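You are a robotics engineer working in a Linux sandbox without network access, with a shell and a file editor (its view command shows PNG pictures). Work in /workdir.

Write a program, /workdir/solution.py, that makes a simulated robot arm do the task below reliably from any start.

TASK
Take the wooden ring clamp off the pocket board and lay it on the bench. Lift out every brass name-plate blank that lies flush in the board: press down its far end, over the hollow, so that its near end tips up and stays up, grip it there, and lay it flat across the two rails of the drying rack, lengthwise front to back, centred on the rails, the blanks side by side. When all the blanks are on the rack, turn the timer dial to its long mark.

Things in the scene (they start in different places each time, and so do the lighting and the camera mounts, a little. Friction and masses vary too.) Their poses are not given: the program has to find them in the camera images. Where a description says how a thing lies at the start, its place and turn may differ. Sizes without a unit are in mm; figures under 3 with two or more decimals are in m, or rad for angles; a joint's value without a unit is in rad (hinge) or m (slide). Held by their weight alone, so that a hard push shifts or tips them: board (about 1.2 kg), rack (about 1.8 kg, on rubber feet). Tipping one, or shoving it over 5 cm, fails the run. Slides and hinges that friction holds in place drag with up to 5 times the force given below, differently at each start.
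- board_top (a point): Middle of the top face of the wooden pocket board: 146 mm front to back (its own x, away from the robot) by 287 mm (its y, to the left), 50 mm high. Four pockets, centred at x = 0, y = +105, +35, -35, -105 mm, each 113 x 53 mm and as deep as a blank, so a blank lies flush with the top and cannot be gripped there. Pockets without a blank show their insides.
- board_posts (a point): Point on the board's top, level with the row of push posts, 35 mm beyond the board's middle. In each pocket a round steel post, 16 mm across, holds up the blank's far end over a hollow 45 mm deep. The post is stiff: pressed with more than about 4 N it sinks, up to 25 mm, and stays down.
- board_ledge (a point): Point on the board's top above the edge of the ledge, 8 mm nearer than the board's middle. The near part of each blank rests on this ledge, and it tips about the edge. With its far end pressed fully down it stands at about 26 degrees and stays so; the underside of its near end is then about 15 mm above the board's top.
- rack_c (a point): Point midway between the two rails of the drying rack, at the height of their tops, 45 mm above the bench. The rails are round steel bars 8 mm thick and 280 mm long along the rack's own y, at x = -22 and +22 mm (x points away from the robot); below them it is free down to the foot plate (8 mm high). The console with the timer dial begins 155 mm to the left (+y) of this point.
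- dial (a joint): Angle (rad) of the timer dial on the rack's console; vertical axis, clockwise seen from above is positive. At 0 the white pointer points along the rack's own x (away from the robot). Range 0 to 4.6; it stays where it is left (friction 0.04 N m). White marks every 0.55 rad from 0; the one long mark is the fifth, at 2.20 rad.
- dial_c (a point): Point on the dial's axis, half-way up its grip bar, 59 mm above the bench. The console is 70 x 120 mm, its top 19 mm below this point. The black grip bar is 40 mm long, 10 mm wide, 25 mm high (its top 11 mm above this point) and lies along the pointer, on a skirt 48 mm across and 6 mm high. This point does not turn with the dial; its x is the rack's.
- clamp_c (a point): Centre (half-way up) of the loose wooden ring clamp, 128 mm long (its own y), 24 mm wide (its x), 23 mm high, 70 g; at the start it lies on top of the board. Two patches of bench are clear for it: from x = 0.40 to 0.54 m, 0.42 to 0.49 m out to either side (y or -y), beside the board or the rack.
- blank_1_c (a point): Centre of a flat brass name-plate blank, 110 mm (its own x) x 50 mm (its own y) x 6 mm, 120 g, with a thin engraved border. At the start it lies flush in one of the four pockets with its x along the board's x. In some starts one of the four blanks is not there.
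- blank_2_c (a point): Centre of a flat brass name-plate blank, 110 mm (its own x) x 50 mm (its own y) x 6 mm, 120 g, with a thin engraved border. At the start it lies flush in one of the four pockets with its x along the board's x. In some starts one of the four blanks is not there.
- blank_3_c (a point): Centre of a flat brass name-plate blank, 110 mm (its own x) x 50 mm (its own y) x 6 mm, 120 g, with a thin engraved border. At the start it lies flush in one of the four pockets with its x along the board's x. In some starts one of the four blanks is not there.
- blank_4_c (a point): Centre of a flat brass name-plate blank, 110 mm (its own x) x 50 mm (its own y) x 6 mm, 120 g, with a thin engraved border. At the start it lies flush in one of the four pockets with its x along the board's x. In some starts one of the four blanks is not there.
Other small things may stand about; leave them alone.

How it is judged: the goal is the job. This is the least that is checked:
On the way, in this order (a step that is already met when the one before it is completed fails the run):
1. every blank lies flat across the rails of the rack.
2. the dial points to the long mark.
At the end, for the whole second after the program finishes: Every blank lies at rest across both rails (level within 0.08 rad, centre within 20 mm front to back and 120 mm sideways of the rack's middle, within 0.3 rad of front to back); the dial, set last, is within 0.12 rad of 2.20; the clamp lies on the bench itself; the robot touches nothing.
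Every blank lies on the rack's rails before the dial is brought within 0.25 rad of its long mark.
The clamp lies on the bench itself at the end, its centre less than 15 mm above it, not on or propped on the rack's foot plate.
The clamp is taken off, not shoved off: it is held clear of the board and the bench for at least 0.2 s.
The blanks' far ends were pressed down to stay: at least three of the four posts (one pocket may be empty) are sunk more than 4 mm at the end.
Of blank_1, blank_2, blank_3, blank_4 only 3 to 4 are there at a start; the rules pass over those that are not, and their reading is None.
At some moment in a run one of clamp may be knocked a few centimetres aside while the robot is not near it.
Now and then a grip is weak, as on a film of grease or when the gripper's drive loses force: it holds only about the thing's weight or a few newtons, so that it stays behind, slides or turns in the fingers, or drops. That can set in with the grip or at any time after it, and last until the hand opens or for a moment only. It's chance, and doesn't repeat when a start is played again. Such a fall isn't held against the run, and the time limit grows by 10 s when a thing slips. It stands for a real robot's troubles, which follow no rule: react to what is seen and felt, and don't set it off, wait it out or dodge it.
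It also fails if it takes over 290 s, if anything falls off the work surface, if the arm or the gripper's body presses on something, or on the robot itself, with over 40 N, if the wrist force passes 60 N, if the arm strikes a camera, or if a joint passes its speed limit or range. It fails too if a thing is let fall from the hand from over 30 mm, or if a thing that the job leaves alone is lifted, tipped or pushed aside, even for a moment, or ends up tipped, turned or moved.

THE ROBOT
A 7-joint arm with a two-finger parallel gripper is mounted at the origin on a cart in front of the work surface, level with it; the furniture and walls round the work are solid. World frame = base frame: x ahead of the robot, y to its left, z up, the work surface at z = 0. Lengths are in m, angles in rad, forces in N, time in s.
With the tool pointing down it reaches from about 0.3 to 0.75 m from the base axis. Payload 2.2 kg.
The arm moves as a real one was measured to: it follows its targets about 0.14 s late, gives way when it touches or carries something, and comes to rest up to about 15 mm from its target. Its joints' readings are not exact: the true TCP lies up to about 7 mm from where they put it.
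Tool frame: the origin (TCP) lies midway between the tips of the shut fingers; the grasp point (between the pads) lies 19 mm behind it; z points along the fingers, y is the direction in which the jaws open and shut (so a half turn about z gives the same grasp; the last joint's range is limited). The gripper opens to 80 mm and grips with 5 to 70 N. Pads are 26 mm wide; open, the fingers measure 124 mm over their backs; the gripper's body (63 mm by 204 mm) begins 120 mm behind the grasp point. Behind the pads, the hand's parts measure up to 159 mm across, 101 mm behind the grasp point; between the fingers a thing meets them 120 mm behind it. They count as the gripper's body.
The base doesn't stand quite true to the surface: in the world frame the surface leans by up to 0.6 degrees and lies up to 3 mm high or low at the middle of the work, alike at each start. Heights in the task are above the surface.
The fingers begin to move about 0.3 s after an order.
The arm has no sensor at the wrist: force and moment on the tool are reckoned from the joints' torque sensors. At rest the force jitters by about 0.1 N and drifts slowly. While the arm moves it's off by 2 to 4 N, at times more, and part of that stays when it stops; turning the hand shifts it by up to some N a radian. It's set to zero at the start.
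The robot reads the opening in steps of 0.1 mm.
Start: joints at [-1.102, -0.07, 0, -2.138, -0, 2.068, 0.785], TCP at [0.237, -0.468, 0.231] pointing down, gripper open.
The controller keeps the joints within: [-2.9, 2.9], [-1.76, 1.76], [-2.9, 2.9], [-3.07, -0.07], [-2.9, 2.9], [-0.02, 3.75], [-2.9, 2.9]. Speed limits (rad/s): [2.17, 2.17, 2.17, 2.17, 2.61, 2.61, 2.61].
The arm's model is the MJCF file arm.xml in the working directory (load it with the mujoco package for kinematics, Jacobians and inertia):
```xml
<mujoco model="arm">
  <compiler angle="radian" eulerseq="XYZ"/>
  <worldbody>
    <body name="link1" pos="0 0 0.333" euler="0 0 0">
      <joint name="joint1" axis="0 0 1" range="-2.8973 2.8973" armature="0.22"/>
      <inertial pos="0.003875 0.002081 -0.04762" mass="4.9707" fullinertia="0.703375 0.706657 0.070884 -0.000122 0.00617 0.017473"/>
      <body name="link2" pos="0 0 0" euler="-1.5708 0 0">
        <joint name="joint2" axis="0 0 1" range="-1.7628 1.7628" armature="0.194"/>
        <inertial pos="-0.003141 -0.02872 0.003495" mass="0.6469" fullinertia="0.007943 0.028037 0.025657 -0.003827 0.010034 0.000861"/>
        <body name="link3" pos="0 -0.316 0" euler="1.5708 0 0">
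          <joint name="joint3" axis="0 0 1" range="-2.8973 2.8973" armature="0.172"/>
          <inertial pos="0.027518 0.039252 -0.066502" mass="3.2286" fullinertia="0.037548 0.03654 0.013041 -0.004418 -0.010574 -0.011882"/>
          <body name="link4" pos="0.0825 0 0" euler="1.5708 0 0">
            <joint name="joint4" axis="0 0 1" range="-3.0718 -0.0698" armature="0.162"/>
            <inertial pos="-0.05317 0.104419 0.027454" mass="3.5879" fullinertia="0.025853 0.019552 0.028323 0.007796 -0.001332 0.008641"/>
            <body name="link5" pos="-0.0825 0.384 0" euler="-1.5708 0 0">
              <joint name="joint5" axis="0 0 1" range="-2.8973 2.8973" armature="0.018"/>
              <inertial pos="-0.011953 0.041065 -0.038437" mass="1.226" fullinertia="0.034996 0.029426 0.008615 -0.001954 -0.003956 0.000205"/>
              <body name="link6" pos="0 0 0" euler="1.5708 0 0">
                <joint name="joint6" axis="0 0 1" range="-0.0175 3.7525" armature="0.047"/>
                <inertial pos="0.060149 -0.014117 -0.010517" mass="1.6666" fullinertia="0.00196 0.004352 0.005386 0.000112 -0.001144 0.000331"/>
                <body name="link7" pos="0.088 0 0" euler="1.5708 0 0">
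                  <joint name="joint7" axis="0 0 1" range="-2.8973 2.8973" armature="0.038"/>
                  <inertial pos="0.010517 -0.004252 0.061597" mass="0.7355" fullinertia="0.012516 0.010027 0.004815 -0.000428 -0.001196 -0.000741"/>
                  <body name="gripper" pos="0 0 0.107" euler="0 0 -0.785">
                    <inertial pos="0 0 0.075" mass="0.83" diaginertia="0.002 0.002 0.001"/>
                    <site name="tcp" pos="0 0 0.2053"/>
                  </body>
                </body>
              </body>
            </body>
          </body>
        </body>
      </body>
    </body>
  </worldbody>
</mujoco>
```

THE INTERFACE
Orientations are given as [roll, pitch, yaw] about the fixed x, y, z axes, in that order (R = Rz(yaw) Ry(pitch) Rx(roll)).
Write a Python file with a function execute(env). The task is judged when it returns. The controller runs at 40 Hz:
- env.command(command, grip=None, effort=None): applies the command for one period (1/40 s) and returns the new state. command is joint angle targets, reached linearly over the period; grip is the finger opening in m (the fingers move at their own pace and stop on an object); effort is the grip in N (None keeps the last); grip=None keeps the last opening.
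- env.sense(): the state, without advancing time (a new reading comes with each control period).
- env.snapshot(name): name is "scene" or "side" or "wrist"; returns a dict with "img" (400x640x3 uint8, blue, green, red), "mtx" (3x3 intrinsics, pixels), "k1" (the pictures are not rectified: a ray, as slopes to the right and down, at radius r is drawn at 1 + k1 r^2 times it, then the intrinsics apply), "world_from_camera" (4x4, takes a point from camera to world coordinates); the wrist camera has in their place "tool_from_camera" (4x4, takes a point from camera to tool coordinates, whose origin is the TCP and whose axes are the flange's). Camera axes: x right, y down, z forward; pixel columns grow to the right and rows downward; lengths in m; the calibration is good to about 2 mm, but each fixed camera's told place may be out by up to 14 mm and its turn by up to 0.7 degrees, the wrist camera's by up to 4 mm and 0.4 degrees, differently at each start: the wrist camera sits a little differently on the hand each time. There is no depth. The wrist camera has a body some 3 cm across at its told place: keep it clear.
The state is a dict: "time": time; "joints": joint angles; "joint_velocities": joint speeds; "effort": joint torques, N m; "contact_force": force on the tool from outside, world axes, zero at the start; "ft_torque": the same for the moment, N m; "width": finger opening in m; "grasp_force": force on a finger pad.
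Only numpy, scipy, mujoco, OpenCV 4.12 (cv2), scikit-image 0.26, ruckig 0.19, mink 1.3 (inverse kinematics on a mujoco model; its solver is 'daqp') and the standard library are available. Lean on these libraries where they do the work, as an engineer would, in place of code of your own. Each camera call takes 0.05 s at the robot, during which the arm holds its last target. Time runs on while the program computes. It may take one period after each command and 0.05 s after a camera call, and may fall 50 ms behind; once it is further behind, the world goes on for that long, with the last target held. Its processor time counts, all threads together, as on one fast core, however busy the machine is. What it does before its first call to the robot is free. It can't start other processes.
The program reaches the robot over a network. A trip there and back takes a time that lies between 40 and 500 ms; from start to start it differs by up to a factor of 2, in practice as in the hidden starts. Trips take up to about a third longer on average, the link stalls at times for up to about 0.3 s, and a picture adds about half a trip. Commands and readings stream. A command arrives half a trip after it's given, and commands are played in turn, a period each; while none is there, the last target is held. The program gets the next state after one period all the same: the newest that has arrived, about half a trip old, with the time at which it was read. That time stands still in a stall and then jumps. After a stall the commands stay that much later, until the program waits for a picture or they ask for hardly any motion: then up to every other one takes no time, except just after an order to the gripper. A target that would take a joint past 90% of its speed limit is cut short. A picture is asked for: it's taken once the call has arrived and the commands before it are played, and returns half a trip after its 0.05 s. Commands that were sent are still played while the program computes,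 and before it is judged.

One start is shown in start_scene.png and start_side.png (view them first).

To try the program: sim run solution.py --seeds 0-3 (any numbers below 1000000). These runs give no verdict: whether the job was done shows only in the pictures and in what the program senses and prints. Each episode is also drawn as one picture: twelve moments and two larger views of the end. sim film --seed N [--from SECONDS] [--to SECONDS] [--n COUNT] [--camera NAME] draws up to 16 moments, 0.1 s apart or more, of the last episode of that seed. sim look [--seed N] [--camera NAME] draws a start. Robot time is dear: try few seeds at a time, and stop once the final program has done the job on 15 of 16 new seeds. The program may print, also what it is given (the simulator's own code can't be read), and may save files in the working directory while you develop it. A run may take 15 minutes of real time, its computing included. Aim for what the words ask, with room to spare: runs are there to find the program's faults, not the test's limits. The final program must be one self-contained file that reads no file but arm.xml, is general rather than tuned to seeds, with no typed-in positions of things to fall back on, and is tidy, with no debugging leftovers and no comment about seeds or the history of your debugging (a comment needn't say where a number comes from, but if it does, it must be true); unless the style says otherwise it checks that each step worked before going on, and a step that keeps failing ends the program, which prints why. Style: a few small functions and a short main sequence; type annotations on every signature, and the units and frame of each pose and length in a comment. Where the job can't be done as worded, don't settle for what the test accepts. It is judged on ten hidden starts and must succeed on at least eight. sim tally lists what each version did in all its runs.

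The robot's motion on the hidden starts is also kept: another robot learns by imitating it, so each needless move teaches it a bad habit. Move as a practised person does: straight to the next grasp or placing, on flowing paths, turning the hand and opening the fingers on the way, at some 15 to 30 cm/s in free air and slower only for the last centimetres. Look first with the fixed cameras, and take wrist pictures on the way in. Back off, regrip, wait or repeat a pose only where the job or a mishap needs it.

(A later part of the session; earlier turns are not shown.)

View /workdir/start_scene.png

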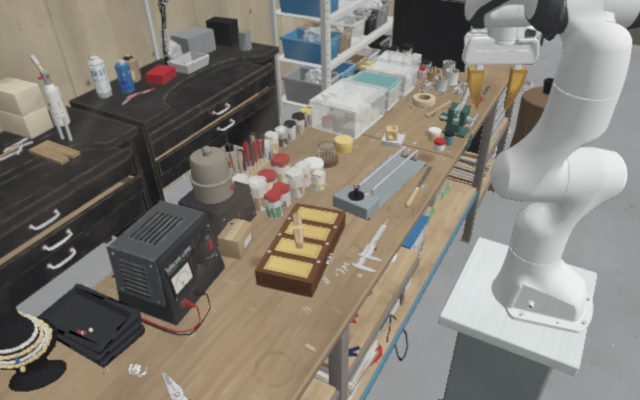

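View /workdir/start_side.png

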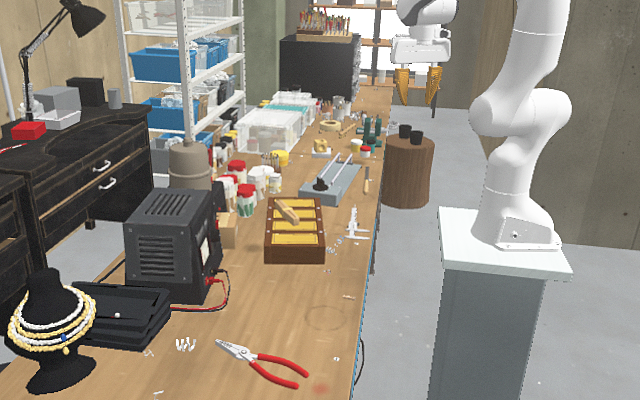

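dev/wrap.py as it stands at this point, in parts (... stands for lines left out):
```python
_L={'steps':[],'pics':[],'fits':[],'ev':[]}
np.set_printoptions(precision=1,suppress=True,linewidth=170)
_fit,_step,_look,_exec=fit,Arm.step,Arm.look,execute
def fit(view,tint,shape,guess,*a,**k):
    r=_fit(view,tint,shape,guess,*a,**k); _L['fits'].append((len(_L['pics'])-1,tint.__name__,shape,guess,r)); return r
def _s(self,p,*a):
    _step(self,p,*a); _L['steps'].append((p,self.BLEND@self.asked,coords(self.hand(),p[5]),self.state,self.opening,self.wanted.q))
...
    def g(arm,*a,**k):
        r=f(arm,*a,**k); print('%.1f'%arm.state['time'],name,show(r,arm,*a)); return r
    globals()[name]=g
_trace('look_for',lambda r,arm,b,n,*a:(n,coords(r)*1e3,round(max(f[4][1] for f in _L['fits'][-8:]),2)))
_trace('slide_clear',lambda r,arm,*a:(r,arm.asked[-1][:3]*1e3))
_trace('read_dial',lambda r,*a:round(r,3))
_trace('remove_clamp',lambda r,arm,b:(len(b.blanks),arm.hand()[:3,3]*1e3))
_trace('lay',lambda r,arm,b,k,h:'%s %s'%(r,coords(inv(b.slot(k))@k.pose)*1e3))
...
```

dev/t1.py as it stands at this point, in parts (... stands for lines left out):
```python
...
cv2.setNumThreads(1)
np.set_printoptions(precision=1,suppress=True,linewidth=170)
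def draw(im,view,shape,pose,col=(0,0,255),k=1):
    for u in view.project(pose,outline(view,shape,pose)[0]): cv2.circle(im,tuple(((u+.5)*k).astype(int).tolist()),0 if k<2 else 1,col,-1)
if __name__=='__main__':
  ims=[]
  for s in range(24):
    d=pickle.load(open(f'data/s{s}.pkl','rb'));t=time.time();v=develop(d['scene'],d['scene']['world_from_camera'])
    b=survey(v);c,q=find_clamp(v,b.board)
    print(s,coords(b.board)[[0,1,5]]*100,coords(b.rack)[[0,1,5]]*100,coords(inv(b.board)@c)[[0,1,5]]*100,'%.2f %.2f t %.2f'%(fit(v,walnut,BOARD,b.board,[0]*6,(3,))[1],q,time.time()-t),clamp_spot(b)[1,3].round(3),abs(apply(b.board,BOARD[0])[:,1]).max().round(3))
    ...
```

```bash
cd /workdir; cp solution.py dev/prev.py; cat > solution.py <<'E'
"""Take the clamp off the pocket board, move the blanks to the rack, set the timer.

Units are m, rad, N and s throughout. A Pose is a 4x4 transform, in the world (base) frame
unless a comment names another. The board's frame is at board_top, the rack's at rack_c.
The hand frame is the tool frame turned half a turn about x: origin at the TCP, z up along
the fingers, y along the jaws, x towards the wrist camera.
"""
from collections import deque
from collections.abc import Callable, Iterable, Sequence
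from contextlib import suppress
from dataclasses import dataclass, replace
from itertools import product
from typing import Any, NamedTuple

import cv2
import mink
import mujoco
import numpy as np
import ruckig
from scipy.interpolate import BSpline
from scipy.ndimage import grey_closing
from scipy.optimize import least_squares
from scipy.spatial.transform import Rotation

Array = np.ndarray
Pose = np.ndarray
Match = tuple[Pose, float]  # a thing's pose, and the share of its outline that the picture bears out
inv = np.linalg.inv


class StepFailed(Exception):
    """A step went wrong and could not be put right."""


# ---------------------------------------------------------------- geometry

def frame(x: float = 0, y: float = 0, z: float = 0, roll: float = 0, pitch: float = 0, yaw: float = 0) -> Pose:
    """A shift (m) and a turn (rad, about the fixed axes) in the parent frame."""
    pose = np.eye(4)
    pose[:3, :3] = Rotation.from_euler("xyz", [roll, pitch, yaw]).as_matrix()
    pose[:3, 3] = x, y, z
    return pose


def coords(pose: Pose, near: float = 0) -> Array:
    """[x, y, z, roll, pitch, yaw] of a pose (m, rad), its yaw within half a turn of `near`."""
    roll, pitch, yaw = Rotation.from_matrix(pose[:3, :3]).as_euler("xyz")
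    return np.array([*pose[:3, 3], roll, pitch, near + (yaw - near + np.pi) % (2 * np.pi) - np.pi])


def apply(pose: Pose, points: Array) -> Array:
    """Points (m) taken from the frame `pose` to its parent."""
    return points @ pose[:3, :3].T + pose[:3, 3]


def above(pose: Pose, height: float) -> Pose:
    """The pose raised by `height` m along world z."""
    return frame(z=height) @ pose


def level(pose: Pose) -> Pose:
    """The pose without its roll and pitch."""
    return frame(*pose[:3, 3], yaw=coords(pose)[5])


def within(pose: Pose, goal: Pose, bounds: Sequence[float]) -> bool:
    """Whether a pose's coords (m, rad) in the frame `goal` are all within +-bounds."""
    return all(abs(coords(inv(goal) @ pose)) < bounds)


def box(size: Sequence[float], centre: Sequence[float] = (0, 0, 0)) -> Array:
    """The eight corners (m) of a box."""
    return (np.array(list(np.ndindex(2, 2, 2))) - 0.5) * size + centre


def lattice(extent: Sequence[float], cell: float) -> Array:
    """Rows and columns of points, `cell` m apart, out to +-extent (m) in x and y."""
    rows, cols = (round(length / cell) for length in extent)
    return np.moveaxis(np.mgrid[-rows:rows + 1, -cols:cols + 1, 0:1][..., 0], 0, -1) * cell


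def ramp(value: Array, zero: float, one: float) -> Array:
    return np.clip((value - zero) / (one - zero), 0, 1)


# ---------------------------------------------------------------- what things look like

def ratio(bgr: Array, channel: int) -> Array:
    """Blue (channel 0) or red (channel 2) over green."""
    return (bgr[..., channel] + 3) / (bgr[..., 1] + 3)


def brass(bgr: Array) -> Array:
    return ramp(bgr @ np.float32([-1, 2, -1]), 5, 45)


def dark_wood(bgr: Array) -> Array:
    return (ramp(ratio(bgr, 2), 1.25, 1.55) + ramp(bgr[..., 1], 120, 65)) / 2 * ramp(ratio(bgr, 2), 1.05, 1.15)


def pale_wood(bgr: Array) -> Array:
    return ramp(abs(ratio(bgr, 0) - 0.73), 0.17, 0.09) * ramp(bgr[..., 1], 105, 145)


def grey(bgr: Array) -> Array:
    return ramp(ratio(bgr, 0) - ratio(bgr, 2), -0.42, 0) * ramp(bgr[..., 1], 35, 60)


def white(bgr: Array) -> Array:
    return ramp(bgr[..., 1], 40, 210)


def orange(bgr: Array) -> Array:
    return 2 * (bgr[..., 1] - bgr[..., 0]) / (bgr[..., 1] + 10)


class Model(NamedTuple):
    name: str
    tint: Callable[[Array], Array]  # BGR colours -> about 1 on the thing, 0 around it
    solids: list[Array]  # convex, given by their corners (m) in the thing's own frame


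BOARD = Model("board", dark_wood, [box((0.146, 0.287, 0.05), (0, 0, -0.025))])
RACK = Model("rack", grey, [box((0.12, 0.368, 0.005), (0, 0.041, -0.0395)),  # foot plate
                            box((0.12, 0.07, 0.037), (0, 0.19, -0.0235))])  # console
BLANK = Model("blank", brass, [box((0.11, 0.05, 0.006))])  # about its centre
CLAMP = Model("clamp", pale_wood, [np.vstack([box((0.012, 0.022, 0.022)),  # about its centre, x along it
                                              box((0.121, 0.015, 0.02))])])
POINTER = Model("dial's pointer", white, [box((0.018, 0.003, 0), (0.01, 0, 0.011))])  # about dial_c, x along it
RAILS_AND_DIAL = [box((0.008, 0.28, 0.008), (-0.022, 0, -0.004)), box((0.008, 0.28, 0.008), (0.022, 0, -0.004)),
                  box((0.044, 0.044, 0.03), (0, 0.19, 0.01))]  # m, rack frame
FINGER = ((0.004, 0.0005), (0.04, 0.0196), (0.075, 0.0323), (0.123, 0.0391))  # m: hand z, thickness there

POCKETS = [frame(y=y) for y in (-0.105, -0.035, 0.035, 0.105)]  # their mouths, board frame
FLUSH = frame(z=-0.003)  # a blank at the start, pocket frame
TIPPED = frame(-0.008, 0, -0.006, pitch=0.24) @ frame(0.008, 0, 0.003)  # as measured with its post fully down
DIAL = frame(0, 0.19, 0.014)  # dial_c, rack frame
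LONG_MARK = 2.2  # rad, clockwise from the rack's x
BLANK_GRIPS = (-0.043, 0, 0.043)  # m, blank x of the grips that keep the fingers off the rails
CRUISE = 0.11  # m, world z of the hand on its way across the bench
TRIES = 6


def fingers(opening: float) -> Model:
    """Both fingers, `opening` m apart, in the hand frame."""
    left = np.vstack([box((0.026, thick, 0), (0, (opening + thick - 0.0011) / 2, z)) for z, thick in FINGER])
    return Model("fingers", orange, [left, left * (1, -1, 1)])


def finger_points(opening: float) -> Array:
    """Points (m, hand frame) over the tapered ends of the fingers, for judging the room they need."""
    left = np.vstack([box((min(0.026, 6 * z), z / 2, 0), (0, opening / 2 + z / 4, z))
                      for z in np.arange(0, 0.06, 0.005)])
    return np.vstack([left, left * (1, -1, 1)])


def underside(model: Model) -> Array:
    """Points (m, its own frame) over the underside of the blank or the clamp."""
    x, y, z = model.solids[0].max(0)
    return lattice((x, y), 0.005).reshape(-1, 3) - (0, 0, z)


# ---------------------------------------------------------------- vision

@dataclass
class View:
    """A picture (float BGR, NaN where hidden), its lens and the camera's pose."""
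    img: Array
    mtx: Array
    k1: float
    camera: Pose

    def project(self, pose: Pose, points: Array) -> Array:
        """Pixels of points (m) given in the frame `pose`."""
        rays = apply(inv(self.camera) @ pose, points)
        slopes = np.clip(rays[..., :2] / rays[..., 2:].clip(0.01), -1.8, 1.8)
        bent = slopes * (1 + self.k1 * (slopes ** 2).sum(-1, keepdims=True))
        return bent * self.mtx.diagonal()[:2] + self.mtx[:2, 2]

    def sample(self, pixels: Array) -> Array:
        return cv2.remap(self.img, np.float32(pixels), None, cv2.INTER_LINEAR, borderValue=(np.nan,) * 3)

    def hide(self, model: Model, pose: Pose) -> None:
        for solid in model.solids:
            hull = cv2.convexHull(np.int32(self.project(pose, solid).round()))
            cv2.fillConvexPoly(self.img, hull, (np.nan,) * 3)
            cv2.polylines(self.img, [hull], True, (np.nan,) * 3, 4)


def develop(shot: dict[str, Any], camera: Pose) -> View:
    """A snapshot as a View, its exposure evened out on the bench's wood."""
    view = View(np.float32(shot["img"]), np.array(shot["mtx"]), shot["k1"], np.array(camera))
    some = view.sample(view.project(frame(0.5), lattice((0.15, 0.55), 0.01)))
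    wood = (abs(ratio(some, 0) - 0.74) < 0.1) & (abs(ratio(some, 2) - 1.2) < 0.12)
    view.img *= 120 / np.median(some[wood][:, 1]) if wood.any() else 1
    return view


def best(matches: Iterable[Match]) -> Match:
    return max(matches, key=lambda match: match[1])


def search(view: View, model: Model, plane: Pose, extent: Sequence[float], turn: float, cell: float,
           holes: Sequence[Array] = ()) -> Pose:
    """Best match of a thing's plan, less any `holes`, in the xy plane of the frame `plane`.

    Tries +-extent (m, in squares of `cell` m) and +-turn (rad) in that frame.
    """
    half = np.int32(abs(np.vstack(model.solids))[:, :2].max(0) / cell) + 5
    plan = np.zeros(2 * half + 1, np.float32)
    for solids, value in ((model.solids, 1), (holes, 0.1)):
        for solid in solids:
            cv2.fillConvexPoly(plan, cv2.convexHull(np.int32(solid[:, 1::-1] / cell) + half[::-1]), value)
    grid = lattice(extent, cell)
    flat = np.nan_to_num(model.tint(view.sample(view.project(plane, grid))))
    matches = []
    for yaw in np.arange(-turn, turn, 0.07):
        spin = cv2.getRotationMatrix2D((flat.shape[1] // 2, flat.shape[0] // 2), -np.degrees(yaw), 1)
        scores = cv2.matchTemplate(cv2.warpAffine(flat, spin, flat.shape[::-1]), plan, cv2.TM_CCOEFF)
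        _, score, _, (col, row) = cv2.minMaxLoc(scores)
        matches.append((score, yaw, row + half[0], col + half[1]))
    _, yaw, row, col = max(matches)
    return plane @ frame(yaw=yaw) @ frame(*grid[row, col])


def outline(view: View, model: Model, pose: Pose) -> tuple[Array, Array]:
    """Points (m, its own frame) along a thing's silhouette, and the outward normals in the picture."""
    points, normals = [], []
    for solid in model.solids:
        pixels = view.project(pose, solid)
        hull = cv2.convexHull(np.float32(pixels), returnPoints=False).ravel()
        for a, b in zip(hull, np.roll(hull, -1)):
            du, dv = pixels[b] - pixels[a]
            length = max(np.hypot(du, dv), 3)
            points.append(np.linspace(solid[a], solid[b], int(length / 3) + 2)[1:-1])
            normals.append(np.tile([dv / length, -du / length], (len(points[-1]), 1)))
    return np.vstack(points), np.vstack(normals)


def fit(view: View, model: Model, guess: Pose, slack: Sequence[float], reaches: Sequence[int] = (12, 6, 3)) -> Match:
    """Pull a thing's silhouette onto the picture's edges, sought within `reaches` pixels in turn.

    `slack` is the likely error of `guess`, as coords (m, rad) in its own frame.
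    """
    shift, pose = np.zeros(6), guess
    for reach in reaches:
        points, normals = outline(view, model, pose)
        steps = np.arange(-reach - 1, reach + 1.1, 0.5)
        probes = view.project(pose, points)[:, None] + steps[:, None] * normals[:, None]
        profiles = model.tint(view.sample(probes))
        profiles = np.maximum(profiles, grey_closing(np.nan_to_num(profiles), (1, 7)))  # bridge engraved lines
        drops = np.nan_to_num(profiles[:, :-4] - profiles[:, 4:]) * (1 - 0.3 * (steps[2:-2] / reach) ** 2)
        edges, found = probes[np.arange(len(points)), drops.argmax(1) + 2], drops.max(1) > 0.2

        def misses(trial: Array) -> Array:
            return ((view.project(guess @ frame(*trial * slack), points) - edges) * normals).sum(1)[found]

        shift = least_squares(lambda trial: np.r_[np.arctan(misses(trial) * 3 / reach), trial],
                              shift, method="lm", ftol=1e-3).x
        pose = guess @ frame(*shift * slack)
    visible = max(np.isfinite(profiles).any(1).sum(), len(points) / 2)
    return pose, ramp(abs(misses(shift)), 2.5, 0).sum() / visible


def refine(view: View, model: Model, guess: Pose, rough: bool) -> Pose:
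    """Pose of the board or the rack from a wrist picture; a `rough` guess may be some cm out, most of all in y."""
    pose, share = fit(view, model, level(guess), (0.003, 0.003, 0.001, 0.003, 0.003, 0.01), (6, 3))
    if not rough:
        return pose if share > 0.3 else guess
    others = [fit(view, model, level(guess) @ frame(y=y), (0.02, 0.02, 0.002, 0.003, 0.003, 0.08), (32, 16, 6, 3))
              for y in (-0.045, -0.015, 0.015, 0.045)]
    pose, share = best([(pose, share), *others])
    if share < 0.4:
        raise StepFailed(f"the wrist camera does not find the {model.name}")
    return pose


def find_loose(view: View, model: Model, near: Pose) -> Match:
    """The blank or the clamp, lying any way up within 0.2 m of `near`."""
    reaches = (16, 10, 6, 3, 2)
    flat, flat_share = best(fit(view, model, search(view, model, frame(*near[:2, 3], z), (0.26, 0.26), 1.57, 0.003),
                                (0.015, 0.015, 0.015, 0, 0, 0.15), reaches) for z in (0.015, 0.055))
    pose, share = best(fit(view, model, flat @ frame(0, 0, 0, *tilt), (0.015, 0.015, 0.015, 0.3, 0.3, 0.15), reaches)
                       for tilt in ((0.7, 0), (-0.7, 0), (0, 0.25), (0, -0.25), (0, 0.7), (0, -0.7)))
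    least_tilt = (np.inf, 0.3) if model is CLAMP else (0.12, 0.07)  # rad of roll and pitch that can be told from level
    tilted = share > flat_share + 0.06 and any(abs(coords(pose)[3:5]) > least_tilt)
    return (pose, share) if tilted else (flat, flat_share)


# ---------------------------------------------------------------- arm

def mid_yaw(pose: Pose) -> float:
    """The hand's yaw (rad, world) that puts the last joint in the middle of its range at this place."""
    return np.arctan2(pose[1, 3], pose[0, 3]) + np.pi / 4


class Arm:
    """Moves the hand along smooth paths, making up for the servo's lag, friction and sag."""
    PERIOD = 0.025  # s
    FLIP = frame(roll=np.pi)  # tool frame <-> hand frame
    METRIC = np.array([1, 1, 1, 0.25, 0.25, 0.17])  # m of path per m or rad of each coordinate
    BLEND = np.hanning(11)[1:-1] / 5  # weights that smooth the path over time
    # The servo, as fitted to recorded motion: a spring and a damper in each joint (N m/rad,
    # N m s/rad) and at the flange (also N/m, N s/m), and each joint's friction and load (N m).
    JOINT_SPRING = np.diag([46, 29, 40, 24, 23, 27, 3.5])
    JOINT_DAMPER = np.diag([5.8, 5.9, 5.9, 5.1, 2.1, 2.5, 0.4])
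    FLANGE_SPRING = np.diag([410] * 3 + [11.6] * 3)
    FLANGE_DAMPER = np.diag([38.6] * 3 + [1.46] * 3)
    FRICTION = np.array([1.1, 1.36, 0.45, 0.9, 0.58, 0.34, 0.22])
    LOAD = np.array([-0.24, -1.15, 0.13, 0.46, 0.06, 0, 0])

    def __init__(self, env: Any) -> None:
        self.model = mujoco.MjModel.from_xml_path("arm.xml")
        self.model.opt.gravity[:] = 0
        self.wanted, self.sensed = mink.Configuration(self.model), mink.Configuration(self.model)
        self.reach = mink.FrameTask("tcp", "site", 20, 4)
        self.posture = mink.PostureTask(self.model, [0, 0, 0.05, 0, 0.03, 0, 0])
        self.posture.set_target(np.zeros(7))
        self.limits = [mink.ConfigurationLimit(self.model, min_distance_from_limits=0.06),
                       mink.VelocityLimit(self.model, {f"joint{i}": 2.0 if i == 7 else 1.5 for i in range(1, 8)})]
        self.env, self.state = env, env.sense()
        self.wanted.update(self.state["joints"])
        self.asked = deque([coords(self.hand())] * 9, 9)  # the latest path points, as the hand's world coords
        self.trail = deque([self.wanted.q] * 3, 3)  # rad, the latest wanted joint angles
        self.opening, self.effort = 0.08, 40.0  # m and N ordered of the gripper
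        self.gripped = 0.0  # m across the thing last gripped
        self.mount: Pose | None = None  # wrist camera, hand frame

    def hand(self) -> Pose:
        self.sensed.update(self.state["joints"])
        return self.sensed.get_transform_frame_to_world("tcp", "site").as_matrix() @ self.FLIP

    def still(self) -> bool:
        return np.allclose(self.asked[2], self.asked[-1]) and abs(self.state["joint_velocities"]).max() < 0.025

    def weak(self) -> bool:
        return self.state["grasp_force"] < 8

    def empty(self) -> bool:
        return self.state["grasp_force"] < 1 and self.state["width"] < self.gripped - 0.007

    def turn_to(self, pose: Pose) -> float:
        """The turn (rad) of the hand from here to a pose; infinite if the last joint cannot go there."""
        yaw = coords(pose, mid_yaw(pose))[5]
        return abs(yaw - self.asked[-1][5]) if abs(yaw - mid_yaw(pose)) < 2.8 else np.inf

    def lead(self, push: float) -> Array:
        """How far (rad) the joint targets must lie from the path for the arm to keep to it."""
        before, now, after = self.trail
        data = self.wanted.data
        data.qvel, data.qacc = (after - before) / (2 * self.PERIOD), (after - 2 * now + before) / self.PERIOD ** 2
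        mujoco.mj_inverse(self.model, data)
        flange, tip = np.zeros((6, 7)), np.zeros((3, 7))
        mujoco.mj_jacBody(self.model, data, flange[:3], flange[3:], self.model.body("gripper").id)
        mujoco.mj_jacSite(self.model, data, tip, None, self.model.site("tcp").id)
        torque = (data.qfrc_inverse + (self.JOINT_DAMPER + flange.T @ self.FLANGE_DAMPER @ flange) @ data.qvel
                  + self.FRICTION * np.tanh(data.qvel / 0.006) + self.LOAD - push * tip[2])
        return np.linalg.solve(self.JOINT_SPRING + flange.T @ self.FLANGE_SPRING @ flange, torque)

    def step(self, point: Array, push: float = 0) -> None:
        """One control period towards `point` (the hand's world coords), bearing down with `push` N."""
        self.asked.append(point)
        self.reach.set_target(mink.SE3.from_matrix(frame(*self.BLEND @ self.asked) @ self.FLIP))
        for _ in range(2):
            speeds = mink.solve_ik(self.wanted, [self.reach, self.posture], self.PERIOD / 2, "daqp", 0.02,
                                   limits=self.limits)
            self.wanted.integrate_inplace(speeds, self.PERIOD / 2)
        self.trail.append(self.wanted.q)
        self.state = self.env.command(self.trail[1] + self.lead(push), self.opening, self.effort)

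    def wait(self, until: Callable[[], bool], timeout: float) -> None:
        for _ in range(round(timeout / self.PERIOD)):
            if until():
                return
            self.step(self.asked[-1])

    def move(self, *poses: Pose, speed: float = 0.28, opening: float | None = None, push: float = 0,
             stop: Callable[[], bool] = lambda: False) -> bool:
        """Flow to the last pose at `speed` m/s, rounding the corners at the others.

        The fingers go to `opening` (m) once the hand is under way. False if `stop` cut it short.
        """
        corners = [self.asked[-1]] + [coords(pose, mid_yaw(pose)) for pose in poses]
        degree = min(2, len(poses))
        path = BSpline(np.pad(np.linspace(0, 1, len(corners) - degree + 1), degree, "edge"), corners, degree)
        fine = np.linspace(0, 1, 1000)
        lengths = np.r_[0, np.linalg.norm(np.diff(path(fine), axis=0) * self.METRIC, axis=1).cumsum()]
        limits, timing = ruckig.InputParameter(1), ruckig.Trajectory(1)
        limits.target_position, limits.max_velocity = [lengths[-1]], [speed]
        limits.max_acceleration, limits.min_acceleration, limits.max_jerk = [0.7], [-0.45], [20]
        ruckig.Ruckig(1).calculate(limits, timing)
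        for time in np.arange(0, timing.duration, self.PERIOD) + self.PERIOD:
            if stop():
                return False
            if opening is not None and time > 0.25:
                self.opening = opening
            self.step(path(np.interp(timing.at_time(time)[0][0], lengths, fine)), push)
        return True

    def travel(self, goal: Pose, **options: Any) -> bool:
        """Move up, across the bench and down to `goal` in one sweep."""
        here = frame(*self.asked[-1])
        rise, fall = CRUISE - here[2, 3], CRUISE - goal[2, 3]  # m, world z
        up = [above(here, 0.4 * rise), above(here, rise + 0.03)] if rise > 0.005 else []
        down = [above(goal, fall), above(goal, 0.3 * fall)] if fall > 0.005 else []
        return self.move(*up, *down, goal, **options)

    def grip(self, width: float, effort: float) -> bool:
        """Shut the fingers with `effort` N; True if they hold something about `width` m wide."""
        self.opening, self.effort, self.gripped = max(width - 0.018, 0), effort, width
        self.wait(lambda: self.state["width"] < width + 0.003, 1.2)
        self.wait(lambda: self.state["grasp_force"] > 0.7 * effort or self.empty(), 0.5)
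        return not self.weak()

    def open_to(self, opening: float) -> None:
        """Bring the fingers `opening` m apart."""
        self.opening = opening
        self.wait(lambda: abs(self.state["width"] - opening) < 0.002, 1.5)

    def look(self, name: str = "wrist") -> View:
        """Take a picture. The first from the wrist also finds, by the fingers in it, how that camera sits."""
        self.wait(self.still, 0.8)
        shot = self.env.snapshot(name)
        self.state = self.env.sense()
        if name != "wrist":
            return develop(shot, shot["world_from_camera"])
        hand, jaws = self.hand(), fingers(self.state["width"])
        if self.mount is None:
            told = hand @ self.FLIP @ shot["tool_from_camera"]
            seen, share = fit(develop(shot, told), jaws, hand, [0.002] * 6)
            self.mount = inv(seen if share > 0.5 else hand) @ told
        view = develop(shot, hand @ self.mount)
        view.hide(jaws, hand)
        return view


# ---------------------------------------------------------------- where things are

@dataclass
class Blank:
    pose: Pose
    slot: float  # m, rack y of its place on the rails
    tries: int = 0


@dataclass
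class Bench:
    """The poses at which things were last seen."""
    board: Pose
    rack: Pose
    blanks: list[Blank]

    def height(self) -> float:
        """World z (m) of the bench's top."""
        return self.board[2, 3] - 0.05

    def slot(self, blank: Blank) -> Pose:
        return self.rack @ frame(0, blank.slot, 0.003)

    def racked(self, blank: Blank) -> bool:
        return within(blank.pose, self.slot(blank), (0.012, 0.008, 0.007, 0.15, 0.08, 0.12))

    def flush(self, pose: Pose) -> bool:
        """Whether a blank at this pose lies flush in a pocket."""
        return any(within(pose, self.board @ pocket @ FLUSH, (0.006, 0.006, 0.005, 0.1, 0.1, 0.05))
                   for pocket in POCKETS)

    def clearance(self, points: Array) -> float:
        """Least gap (m) from world points to the bench, the board, the rack or its load; negative inside."""
        gaps = [points[:, 2].min() - self.height()]
        for pose, solids in ((self.board, BOARD.solids), (self.rack, RACK.solids + RAILS_AND_DIAL)):
            own = apply(inv(pose), points)
            gaps += [np.maximum(solid.min(0) - own, own - solid.max(0)).max(1).min() for solid in solids]
        return min(gaps)

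    def see_board(self, view: View) -> None:
        """Update the board's pose, and with it those of the blanks flush in it."""
        seen = refine(view, BOARD, self.board, rough=True)
        for blank in self.blanks:
            if self.flush(blank.pose):
                blank.pose = seen @ inv(self.board) @ blank.pose
        self.board = seen

    def see_rack(self, view: View) -> None:
        """Update the rack's pose, and with it those of the blanks laid on it."""
        laid, bare = list(filter(self.racked, self.blanks)), replace(view, img=view.img.copy())
        bare.img[cv2.dilate(np.nan_to_num(brass(view.img)), np.ones((3, 3))) > 0.6] = np.nan
        seen = refine(bare, RACK, self.rack, rough=not laid)
        for blank in laid:
            blank.pose = seen @ inv(self.rack) @ blank.pose
        self.rack = seen

    def see_laid(self, view: View) -> None:
        """Check that the laid blanks within 0.12 m of the camera (world y) still lie where they were put."""
        for blank in self.blanks:
            if self.racked(blank) and abs(blank.pose - view.camera)[1, 3] < 0.12:
                pose, share = best(fit(view, BLANK, self.slot(blank) @ frame(yaw=yaw), (0.01, 0.01, 0.001, 0, 0, 0.1))
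                                   for yaw in (0, -0.25, 0.25))
                blank.pose = pose if share > 0.5 else blank.pose


def survey(arm: Arm) -> Bench:
    """Find the board and the rack anywhere in the arm's reach, before moving."""
    reach, slack = (0.25, 0.62), (0.02, 0.02, 0.001, 0, 0, 0.1)  # m about world x = 0.52, y = 0; m and rad
    holes = [apply(pocket, BLANK.solids[0]) for pocket in POCKETS]
    for camera in ("scene", "side"):
        view = arm.look(camera)
        match = search(view, BOARD, frame(0.52, 0, 0.045), reach, 0.6, 0.004, holes)
        board, board_share = best(fit(view, BOARD, match @ frame(0, y, 0.005), slack, (8, 4, 3))
                                  for y in (-0.07, 0, 0.07))  # the match may be a pocket out
        match = search(view, RACK, frame(0.52, 0, 0.015), reach, 0.6, 0.004)
        rack, rack_share = fit(view, RACK, above(match, 0.03), slack, (8, 4, 3))
        if min(board_share, rack_share) > 0.35:
            break
    else:
        raise StepFailed("the fixed cameras do not find the board and the rack")
    bench, view = Bench(board, rack, []), arm.look()
    with suppress(StepFailed):  # the wrist camera has a closer, if partial, view of the one on the right
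        (bench.see_rack if rack[1, 3] < board[1, 3] else bench.see_board)(view)
    return bench


def list_blanks(view: View, bench: Bench) -> list[Blank]:
    """The blanks in the pockets, in an order in which none is carried over another."""
    face = lattice((0.05, 0.02), 0.005)  # m, pocket frame
    filled = [bench.board @ pocket for pocket in POCKETS
              if np.nanmean(brass(view.sample(view.project(bench.board @ pocket, face)))) > 0.3]
    if len(filled) < 3:
        raise StepFailed(f"only {len(filled)} blanks are seen in the board")
    blanks = [Blank(pocket @ FLUSH, 0.068 * (i - (len(filled) - 1) / 2)) for i, pocket in enumerate(filled)]
    return blanks[::-1] if bench.rack[1, 3] > bench.board[1, 3] else blanks


def rest(bench: Bench, model: Model, pose: Pose, camera: Pose) -> Pose:
    """An outline tells little of distance: shift a level thing along the line of sight onto its support."""
    if not np.allclose(pose, level(pose)) or bench.flush(pose):
        return pose
    along = [frame(*part * (camera - pose)[:3, 3]) @ pose for part in np.linspace(-0.05, 0.05, 61)]
    return min(along, key=lambda p: abs(bench.clearance(apply(p, underside(model)))) + 0.2 * abs(p - pose)[2, 3])


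def look_for(arm: Arm, bench: Bench, model: Model, others: Sequence[Blank] = ()) -> Pose:
    """Rise and find the clamp, or the blank that is none of `others`, after it has left the hand."""
    x, y, _, _, _, yaw = arm.asked[-1]
    sightings = []
    for ahead, height in ((0, 0.15), (0.09, 0.18), (-0.09, 0.18)):  # m along the hand's x; m, world z
        arm.travel(frame(x, y, height, yaw=yaw) @ frame(ahead), opening=0.064)
        view = arm.look()
        for see in (bench.see_board, bench.see_rack, bench.see_laid):
            with suppress(StepFailed):  # it may be out of view
                see(view)
        for other in others:
            view.hide(BLANK, other.pose)
        pose, share = find_loose(view, model, frame(x, y))
        sightings.append((rest(bench, model, pose, view.camera), share))
        if share > 0.7:
            break
    pose, share = best(sightings)
    if share < 0.45:
        raise StepFailed(f"the {model.name} cannot be found")
    return pose


def see_hold(view: View, hand: Pose, held: Pose) -> Pose:
    """The hand's pose in the frame of the blank it holds, which may have swung down from `held` (hand frame)."""
    swings = np.sign(held[0, 3]) * np.arange(0, 1.5, 0.35)  # rad about the jaws' axis
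    seen, share = best(fit(view, BLANK, hand @ frame(pitch=swing) @ held, (0.005, 0.002, 0.005, 0.05, 0.15, 0.03))
                       for swing in swings)
    return inv(seen) @ hand if share > 0.55 else inv(held)


def read_dial(arm: Arm, bench: Bench) -> float:
    """The dial's angle (rad, clockwise from the rack's x), from a wrist picture."""
    view = arm.look()
    bench.see_rack(view)
    strip = lattice((0.006, 0.006), 0.0012) + (0.01, 0, 0.011)  # m, pointer's frame: over it and beside it

    def ridge(pose: Pose) -> float:
        across = np.nan_to_num(white(view.sample(view.project(pose, strip)))).mean(0)
        return np.minimum(across[2:-2] - across[:-4], across[2:-2] - across[4:]).max()

    guess = max((bench.rack @ DIAL @ frame(yaw=-angle) for angle in np.arange(0, 4.7, 0.05)), key=ridge)
    pointer, share = fit(view, POINTER, guess, (0.002, 0.002, 0, 0, 0, 0.3), (4, 3, 2, 2))
    if share < 0.45:
        raise StepFailed(f"the {POINTER.name} cannot be seen")
    return -coords(inv(bench.rack) @ pointer, -LONG_MARK)[5]


# ---------------------------------------------------------------- the job

def plan_grip(bench: Bench, thing: Pose, places: Sequence[float], opening: float) -> tuple[Pose, bool]:
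    """Hand pose across a thing, at the best of `places` (m, its x), and whether fingers `opening` m apart fit."""
    out, _, height, roll, pitch, _ = coords(thing)
    lean = np.clip(pitch, -0.22, -0.22 if out > 0.57 and height < 0.03 else 0.22)  # keeps the camera off the clutter
    turn = frame(roll=np.clip(roll, -0.45, 0.45) - roll, pitch=np.clip(lean - pitch, -0.35, 0.35))
    points = apply(turn, finger_points(opening + 0.004))

    def overlap(x: float, z: float) -> float:  # m, with the TCP at x, z of the thing's frame
        return max(-0.0005 - bench.clearance(apply(thing, points + (x, 0, z))), 0)

    def cost(x: float, z: float) -> float:  # deep, central, and not far out among the things at the back
        return z + 2 * overlap(x, z) + 0.03 * abs(x) + 0.15 * max(thing[0] @ (x, 0, z, 1) - 0.59, 0)

    x, z = min(product(places, np.arange(-0.008, -0.0029, 0.0005)), key=lambda option: cost(*option))
    return thing @ frame(x, 0, z) @ turn, overlap(x, z) < 0.002 and abs(roll) < 0.75


def carry(arm: Arm, goal: Pose, snag: float = np.inf) -> bool:
    """Take what is gripped to `goal`, or high above it after a sideways pull of `snag` N. False if it slips."""
    start, idle = arm.hand(), arm.state["contact_force"]

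    def barely_lifted() -> bool:
        return np.linalg.norm(arm.asked[-1][:3] - start[:3, 3]) < 0.025

    def trouble() -> bool:
        pull = np.hypot(*(arm.state["contact_force"] - idle)[:2])
        return arm.empty() or pull > snag or (arm.weak() and barely_lifted())

    if not arm.travel(goal, stop=trouble) and not arm.empty():
        if barely_lifted():
            arm.move(start)
            return False
        arm.move(above(arm.hand(), 0.05), above(arm.hand(), 0.1), above(goal, 0.08), stop=arm.empty)
    return not arm.empty()


def clamp_spot(bench: Bench) -> Pose:
    """Pose for the clamp in one of the two clear patches: on the board's side if the fingers have room there."""
    side = np.sign(bench.board[1, 3] - bench.rack[1, 3])
    spots = [frame(0.47, side * y, bench.height() + 0.0115) for y in (0.455, 0.477, -0.477, 0.488, -0.488)]
    points = np.vstack([finger_points(0.034), underside(CLAMP) * (1.1, 1.6, 0)])
    return max(spots, key=lambda spot: min(bench.clearance(apply(spot, points)), 0.004))


def find_clamp(view: View, board: Pose) -> Pose | None:
    """The clamp's pose if it lies on top of the board."""
    match = search(view, CLAMP, board @ frame(z=0.02, yaw=np.pi / 2), (0.22, 0.12), 1.2, 0.002)
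    clamp, share = fit(view, CLAMP, above(match, -0.0085), (0.005, 0.005, 0, 0, 0, 0.08), (6, 3))
    return clamp if share > 0.5 else None


def remove_clamp(arm: Arm, bench: Bench) -> None:
    """Look the board over on the way in, then lay the clamp on the bench."""
    arm.travel(bench.board @ frame(z=0.11, yaw=np.copysign(np.pi / 2, bench.board[1, 3])) @ frame(-0.02), opening=0.055)
    view = arm.look()
    bench.see_board(view)
    bench.blanks = list_blanks(view, bench)
    clamp = find_clamp(view, bench.board)
    for attempt in range(TRIES):
        if attempt or clamp is None:
            clamp = look_for(arm, bench, CLAMP)
        clamp = clamp @ frame(roll=-coords(clamp)[3])
        clamp = min(clamp, clamp @ frame(yaw=np.pi), key=arm.turn_to)
        grip, _ = plan_grip(bench, clamp, [0], 0.045)
        place = clamp_spot(bench) @ inv(clamp) @ grip
        arm.move(above(grip, 0.06), above(grip, 0.02), grip, opening=0.045)
        carried = arm.grip(0.024, 40) and carry(arm, place)
        if not arm.empty():
            arm.open_to(0.034)
            if carried and abs(arm.hand() - place)[2, 3] < 0.007:
                return
    raise StepFailed("the clamp keeps slipping from the fingers")


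def tip_up(arm: Arm, bench: Bench, blank: Blank) -> bool:
    """Press a flush blank's far end down until its post stops; True if it went down."""
    arm.travel(blank.pose @ frame(0.03, 0, 0.038), opening=0)
    bench.see_board(arm.look())
    pocket = blank.pose @ inv(FLUSH)
    spot, idle = pocket @ frame(0.036), arm.state["contact_force"][2]
    arm.move(above(spot, 0.02), spot)
    drag = 0.0  # N that the post takes while it sinks
    for push in np.arange(0, 36, 0.5):
        arm.step(coords(above(spot, -min(push / 500, 0.011))), push)
        depth, force = (spot - arm.hand())[2, 3], arm.state["contact_force"][2] - idle  # m below the top; N
        drag = force if depth < 0.0055 else drag
        if depth > 0.007 and force > max(1.2 * drag + 4, 11):
            break
    for push in np.linspace(push, 0, 5):
        arm.step(arm.asked[-1], push)
    if depth > 0.007:
        blank.pose = pocket @ TIPPED
    return depth > 0.007


def slide_clear(arm: Arm, bench: Bench, pose: Pose) -> bool:
    """Drag a fallen blank with the fingertips to the nearest place with room to grip it, if there is one."""
    flat = level(above(pose, bench.height() + 0.003 - pose[2, 3]))
    for shift in sorted(lattice((0.12, 0.06), 0.015).reshape(-1, 3), key=np.linalg.norm)[1:]:  # m, blank frame
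        goal = flat @ frame(*shift)
        if (0.42 < goal[0, 3] < 0.58 and bench.clearance(apply(above(goal, 0.006), underside(BLANK))) > 0.002
                and plan_grip(bench, goal, BLANK_GRIPS, 0.076)[1]):
            touch = level(above(pose, 0.003))
            arm.open_to(0)
            arm.move(above(touch, 0.08), above(touch, 0.04), touch)
            arm.move(above(goal, 0.003), speed=0.06, push=6)
            return True
    return False


def lay(arm: Arm, bench: Bench, blank: Blank, held: Pose) -> bool:
    """Lay the blank, gripped at `held` (hand frame), on its slot; True if it is then seen lying there."""
    view = arm.look()
    bench.see_rack(view)
    slot, hold = bench.slot(blank), see_hold(view, arm.hand(), held)
    hanging = coords(hold)[4] < -0.7
    if hanging:  # lift it off the rails and see how it hangs then
        arm.move(above(arm.hand(), 0.16 - arm.hand()[2, 3]), stop=arm.empty)
        hold = see_hold(arm.look(), arm.hand(), held)
    droop = max(-0.25 - coords(hold)[4], 0)  # rad more than the hand may lean: the far rail levers it level
    place = slot @ hold @ frame(pitch=droop)
    touch = slot @ frame(0.022, pitch=droop) @ frame(-0.022) @ hold
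    way = (above(touch, 0.06), touch, touch) if hanging else (above(place, 0.025),)
    if not arm.move(*way, place, speed=0.15, stop=arm.empty):
        return False
    arm.open_to(0.06)
    view = arm.look()
    bench.see_laid(view)
    blank.pose, share = fit(view, BLANK, slot, (0.01, 0.005, 0.002, 0.02, 0.1, 0.1))
    return share > 0.5 and bench.racked(blank)


def transfer(arm: Arm, bench: Bench, blank: Blank) -> None:
    """One try at getting a blank from where it lies to the rack; notes where it ends up."""
    blank.tries += 1
    if blank.tries > TRIES:
        raise StepFailed(f"a blank is not on the rack after {TRIES} tries")
    flush = bench.flush(blank.pose)
    if flush and not tip_up(arm, bench, blank):
        return
    grip, fits = plan_grip(bench, blank.pose, BLANK_GRIPS, 0.064)
    if fits or not slide_clear(arm, bench, blank.pose):
        arm.opening = 0.064
        if flush:
            arm.move(above(arm.hand(), 0.012), above(arm.hand(), 0.04), above(grip, 0.03), above(grip, 0.012), grip,
                     speed=0.16)
        else:
            arm.travel(above(grip, -0.001))
        held = inv(grip) @ blank.pose  # hand frame
        held = frame(pitch=2.4 * held[0, 3]) @ held  # held by its end, it sags about 0.1 rad
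        over = above(bench.slot(blank) @ inv(held), 0.045)
        if arm.grip(0.05, 30) and carry(arm, over, snag=13) and lay(arm, bench, blank, held):
            return
        if not arm.empty():
            arm.open_to(0.06)
    blank.pose = look_for(arm, bench, BLANK, [other for other in bench.blanks if other is not blank])


def set_dial(arm: Arm, bench: Bench) -> None:
    """Turn the dial to its long mark by the grip bar, and lift the hand off."""
    def hand_at(angle: float, height: float = 0) -> Pose:  # dial angle (rad); m above the grip
        return bench.rack @ DIAL @ frame(z=height - 0.008, yaw=np.pi - angle)

    arm.travel(hand_at(LONG_MARK / 4, 0.055), opening=0.04)
    angle = read_dial(arm, bench)
    for _ in range(TRIES):
        arm.move(hand_at(angle, 0.035), hand_at(angle, 0.015), hand_at(angle), opening=0.028)
        if arm.grip(0.01, 30):
            arm.move(hand_at(LONG_MARK + 0.02), speed=0.22)  # the pads give a little
        arm.open_to(0.028)
        arm.move(above(arm.hand(), 0.055), opening=0.04)
        angle = read_dial(arm, bench)
        if abs(angle - LONG_MARK) < 0.07:
            return
    raise StepFailed(f"the dial stays at {angle:.2f} rad")


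def execute(env: Any) -> None:
    cv2.setNumThreads(1)
    arm = Arm(env)
    try:
        bench = survey(arm)
        remove_clamp(arm, bench)
        while waiting := [blank for blank in bench.blanks if not bench.racked(blank)]:
            transfer(arm, bench, waiting[0])
        set_dial(arm, bench)
    except StepFailed as why:
        print(f"Stopped: {why}")
E
sed -i 's/the bench, the board, the rack or its load; negative/the bench, the board or the rack; negative/' solution.py
python - <<'E'
s=open('dev/wrap.py').read()
s=s.replace("def fit(view,tint,shape,guess,*a,**k):","def fit(view,model,guess,*a,**k):").replace("_fit(view,tint,shape,guess","_fit(view,model,guess").replace("tint.__name__,shape","model.tint.__name__,model.solids").replace("(n,coords(r)","(n.name,coords(r)")
s=s.replace("_trace('slide_clear'","_trace('survey',lambda r,arm:(coords(r.board)[[0,1,5]]*1e3,coords(r.rack)[[0,1,5]]*1e3))\n_trace('slide_clear'").replace("lambda r,*a:round(r,3)","lambda r,arm,b:(round(float(r),3),round(float(_L['fits'][-1][4][1]),2),coords(b.board)[[0,1,5]]*1e3,coords(b.rack)[[0,1,5]]*1e3)")
open('dev/wrap.py','w').write(s)
s=open('dev/t1.py').read();s=s[:s.index("if __name__")].replace("outline(view,shape,pose)","outline(view,Model('',None,shape),pose)");open('dev/t1.py','w').write(s)
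E
cat > dev/t8.py <<'E'
from t1 import *
import solution
_f=solution.fit;log=[]
def ff(*a): r=_f(*a);log.append(r);return r
solution.fit=ff
for s in range(24):
  for side in (0,1):
    d=pickle.load(open(f'data/s{s}.pkl','rb'));log.clear()
    class E:
        sense=lambda s:d['s'];snapshot=lambda s,n:d['side' if side and n=='scene' else n]
    t=time.time()
    try: b=survey(Arm(E()));print(s,coords(b.board)[[0,1,2,5]]*1e3,coords(b.rack)[[0,1,2,5]]*1e3,' '.join('%.2f'%r[1] for r in log),'t%.2f'%(time.time()-t))
    except StepFailed as e: print(s,side,e)
E
python dev/t8.py
```

```text
0 [ 500.5  280.6   48.4 -176.1] [ 542.5 -153.6   46.5   51.3] 0.35 0.72 0.41 0.73 0.82 0.13 0.64 0.64 0.65 0.65 t0.17
0 [ 506.5  309.9   49.  -132. ] [ 542.4 -153.7   46.8   51.3] 0.20 0.50 0.28 0.55 0.82 0.38 0.64 0.64 0.65 0.65 t0.17
1 [ 522.6 -304.4   50.3   51.2] [529.8 122.2  44.3 -23.3] 0.26 0.66 0.34 0.66 0.83 0.50 0.94 0.93 0.93 0.51 t0.16
1 [ 522.6 -304.4   50.4   50.9] [522.1 115.6  44.7 -22.1] 0.85 0.90 0.86 0.70 0.83 0.81 0.93 0.94 0.94 0.51 t0.16
2 [541.2 288.9  49.2   7.8] [ 471.1 -326.4   43.5 -111.9] 0.20 0.46 0.35 0.71 0.83 0.06 0.65 0.65 0.48 0.47 t0.17
2 [564.2 294.3  48.7  27.2] [ 471.1 -326.3   43.4 -112. ] 0.28 0.64 0.35 0.70 0.83 0.41 0.65 0.66 0.47 0.47 t0.18
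3 [ 519.4 -283.7   50.3   39.2] [528.9  42.1  45.1 -75.2] 0.80 0.41 0.35 0.42 0.84 0.91 0.57 0.91 0.91 0.91 t0.14
3 [ 519.2 -283.9   50.6   37.9] [533.3 109.7  45.4 -76. ] 0.78 0.78 0.42 0.65 0.84 0.50 0.56 0.56 0.91 0.91 t0.15
4 [542.7 126.8  49.5 -51.2] [ 506.7 -320.3   45.8  -80.2] 0.33 0.79 0.41 0.70 0.84 0.65 0.48 0.65 0.65 0.65 t0.17
4 [546.6 143.   49.1 -33.4] [ 506.8 -320.    45.5  -81.3] 0.21 0.66 0.33 0.59 0.84 0.66 0.65 0.66 0.65 0.66 t0.17
5 [ 536.6 -263.2   49.9   50.2] [531.2 191.6  45.2 -97.5] 0.84 0.45 0.35 0.74 0.85 0.91 0.52 0.94 0.94 0.94 t0.14
5 [ 536.6 -263.2   49.9   50.3] [ 522.2  204.1   44.7 -107.4] 0.34 0.78 0.43 0.71 0.85 0.53 0.94 0.94 0.94 0.58 t0.14
6 [541.9 177.8  49.8 -12.8] [ 532.5 -226.9   46.3  -44.2] 0.38 0.89 0.50 0.63 0.83 0.04 0.62 0.61 0.61 0.62 t0.17
6 [523.3 173.2  49.5 -24.6] [ 532.7 -226.7   45.7  -44.5] 0.35 0.87 0.43 0.38 0.83 0.62 0.61 0.61 0.61 0.61 t0.18
7 [ 523.8 -172.4   49.3 -193.6] [528.6 177.3  44.5  68.6] 0.34 0.72 0.43 0.70 0.81 0.37 0.89 0.89 0.89 0.89 t0.16
7 [ 523.8 -172.4   49.2 -193.8] [549.5 186.9  45.   84. ] 0.80 0.81 0.42 0.70 0.81 0.74 0.90 0.88 0.88 0.54 t0.17
8 [509.6 196.3  50.4 289.9] [ 507.4 -252.8   45.8  -33.4] 0.41 0.88 0.48 0.70 0.83 0.47 0.48 0.64 0.64 0.63 t0.19
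8 [492.6 191.6  50.1 282.1] [ 507.4 -252.8   45.9  -33.7] 0.37 0.88 0.43 0.65 0.83 0.43 0.45 0.63 0.63 0.63 t0.18
9 [ 527.2 -146.5   48.6  107.1] [543.  271.1  44.9  99.9] 0.27 0.66 0.42 0.76 0.80 0.33 0.92 0.92 0.91 0.50 t0.16
9 [ 527.3 -146.5   48.6  107.3] [550.9 298.6  44.  102. ] 0.49 0.57 0.37 0.60 0.80 0.45 0.92 0.91 0.50 0.51 t0.16
10 [523.7 228.5  48.8 259.7] [ 533.9 -262.    44.8   82.3] 0.35 0.77 0.44 0.74 0.84 0.52 0.65 0.65 0.65 0.66 t0.17
10 [525.2 250.9  48.7 261.7] [ 533.9 -261.9   44.8   82.1] 0.33 0.74 0.40 0.65 0.84 0.47 0.65 0.65 0.66 0.48 t0.18
11 [505.5 104.1  48.8 -64.8] [ 493.6 -307.4   43.9  -89.4] 0.32 0.74 0.44 0.73 0.80 0.66 0.50 0.66 0.66 0.66 t0.18
11 [535.5  98.2  49.5 -67.3] [ 493.6 -307.3   43.9  -89.4] 0.31 0.88 0.47 0.58 0.80 0.03 0.46 0.46 0.50 0.66 t0.18
12 [ 535.2 -207.9   50.2   72.4] [516.5 248.5  45.1 -89.2] 0.34 0.88 0.47 0.75 0.83 0.80 0.52 0.83 0.83 0.82 t0.16
12 [ 535.1 -208.    50.2   72.6] [526.2 256.6  45.1 -82.8] 0.89 0.90 0.91 0.73 0.83 0.80 0.52 0.82 0.83 0.83 t0.16
13 [ 513.3 -126.3   47.9   21.2] [ 528.1  206.3   45.6 -119.8] 0.32 0.81 0.47 0.70 0.80 0.87 0.90 0.90 0.91 0.91 t0.15
13 [ 513.3 -126.4   48.    20.7] [ 528.2  207.7   45.1 -119.6] 0.83 0.84 0.49 0.72 0.80 0.86 0.91 0.90 0.91 0.90 t0.16
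14 [ 521.5 -269.2   50.1 -119.7] [564.4  71.6  44.6  54. ] 0.26 0.66 0.38 0.72 0.84 0.40 0.91 0.91 0.91 0.46 t0.16
14 [ 521.5 -269.2   50.1 -119.7] [580.4  60.5  45.   62.6] 0.79 0.77 0.74 0.69 0.84 0.80 0.54 0.91 0.91 0.91 t0.16
15 [509.1 321.6  48.9 317.2] [ 533.2 -127.9   46.6  -42.5] 0.29 0.58 0.38 0.72 0.82 0.15 0.70 0.70 0.69 0.69 t0.16
15 [519.2 336.3  48.4 286. ] [ 533.3 -127.8   46.5  -42.2] 0.34 0.78 0.42 0.62 0.82 0.03 0.71 0.70 0.69 0.47 t0.16
16 [ 517.3 -315.1   50.5  178.4] [488.  211.6  44.2  76. ] 0.29 0.61 0.35 0.67 0.83 0.49 0.92 0.92 0.62 0.62 t0.16
16 [ 517.3 -315.1   50.5  178.5] [510.  183.9  45.3  89.1] 0.87 0.87 0.85 0.78 0.83 0.51 0.54 0.92 0.92 0.92 t0.15
17 [525.3 221.4  48.6  92.1] [ 498.5 -206.2   46.4   23.4] 0.35 0.78 0.40 0.71 0.82 0.70 0.71 0.72 0.72 0.72 t0.17
17 [508.6 198.7  50.5  82.4] [ 498.5 -206.3   46.5   23.9] 0.92 0.45 0.39 0.56 0.82 0.39 0.35 0.44 0.54 0.72 t0.18
18 [542.9 299.3  48.6 -36.9] [ 523.9 -300.5   43.4  -88.9] 0.29 0.59 0.42 0.70 0.83 0.13 0.68 0.69 0.68 0.68 t0.18
18 [547.5 317.2  48.7 -10.3] [ 523.9 -300.5   43.3  -89. ] 0.26 0.66 0.43 0.67 0.83 0.44 0.68 0.68 0.68 0.46 t0.17
19 [ 529.  -309.9   50.9   91.8] [534.9 225.9  44.6  17.5] 0.30 0.76 0.40 0.70 0.83 0.44 0.94 0.94 0.94 0.57 t0.15
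19 [ 529.  -309.9   50.9   91.8] [559.9 226.4  44.8  11.9] 0.43 0.91 0.89 0.67 0.83 0.04 0.94 0.94 0.94 0.57 t0.16
20 [ 510.5 -142.2   49.4    4.4] [535.5 180.6  45.8 116.9] 0.38 0.87 0.46 0.67 0.84 0.48 0.48 0.93 0.94 0.94 t0.15
20 [ 510.5 -142.2   49.5    4.3] [550.9 193.3  45.5 122.2] 0.86 0.86 0.87 0.73 0.84 0.32 0.93 0.94 0.94 0.93 t0.17
21 [ 525.9  267.4   49.2 -153.8] [ 502.2 -130.8   44.4  -93.9] 0.43 0.84 0.48 0.69 0.83 0.69 0.70 0.71 0.71 0.71 t0.15
21 [ 508.8  291.7   48.7 -124.3] [ 502.  -131.    44.6  -94.2] 0.25 0.63 0.34 0.57 0.83 0.02 0.44 0.71 0.71 0.71 t0.17
22 [ 536.9 -248.1   49.2   79.6] [508.3 239.3  44.5  80. ] 0.29 0.74 0.40 0.72 0.83 0.01 0.93 0.94 0.94 0.57 t0.15
22 [ 536.9 -248.2   49.3   79.5] [523.4 235.9  44.9  77.5] 0.41 0.79 0.44 0.71 0.83 0.02 0.94 0.94 0.94 0.57 t0.13
23 [490.8 177.8  48.7 286.7] [ 516.1 -319.4   42.9  -72.4] 0.37 0.77 0.47 0.74 0.82 0.15 0.69 0.69 0.69 0.70 t0.17
23 [504.7 184.   48.8 286.4] [ 516.1 -319.4   42.9  -72.6] 0.34 0.82 0.42 0.66 0.82 0.48 0.69 0.69 0.69 0.47 t0.18
```

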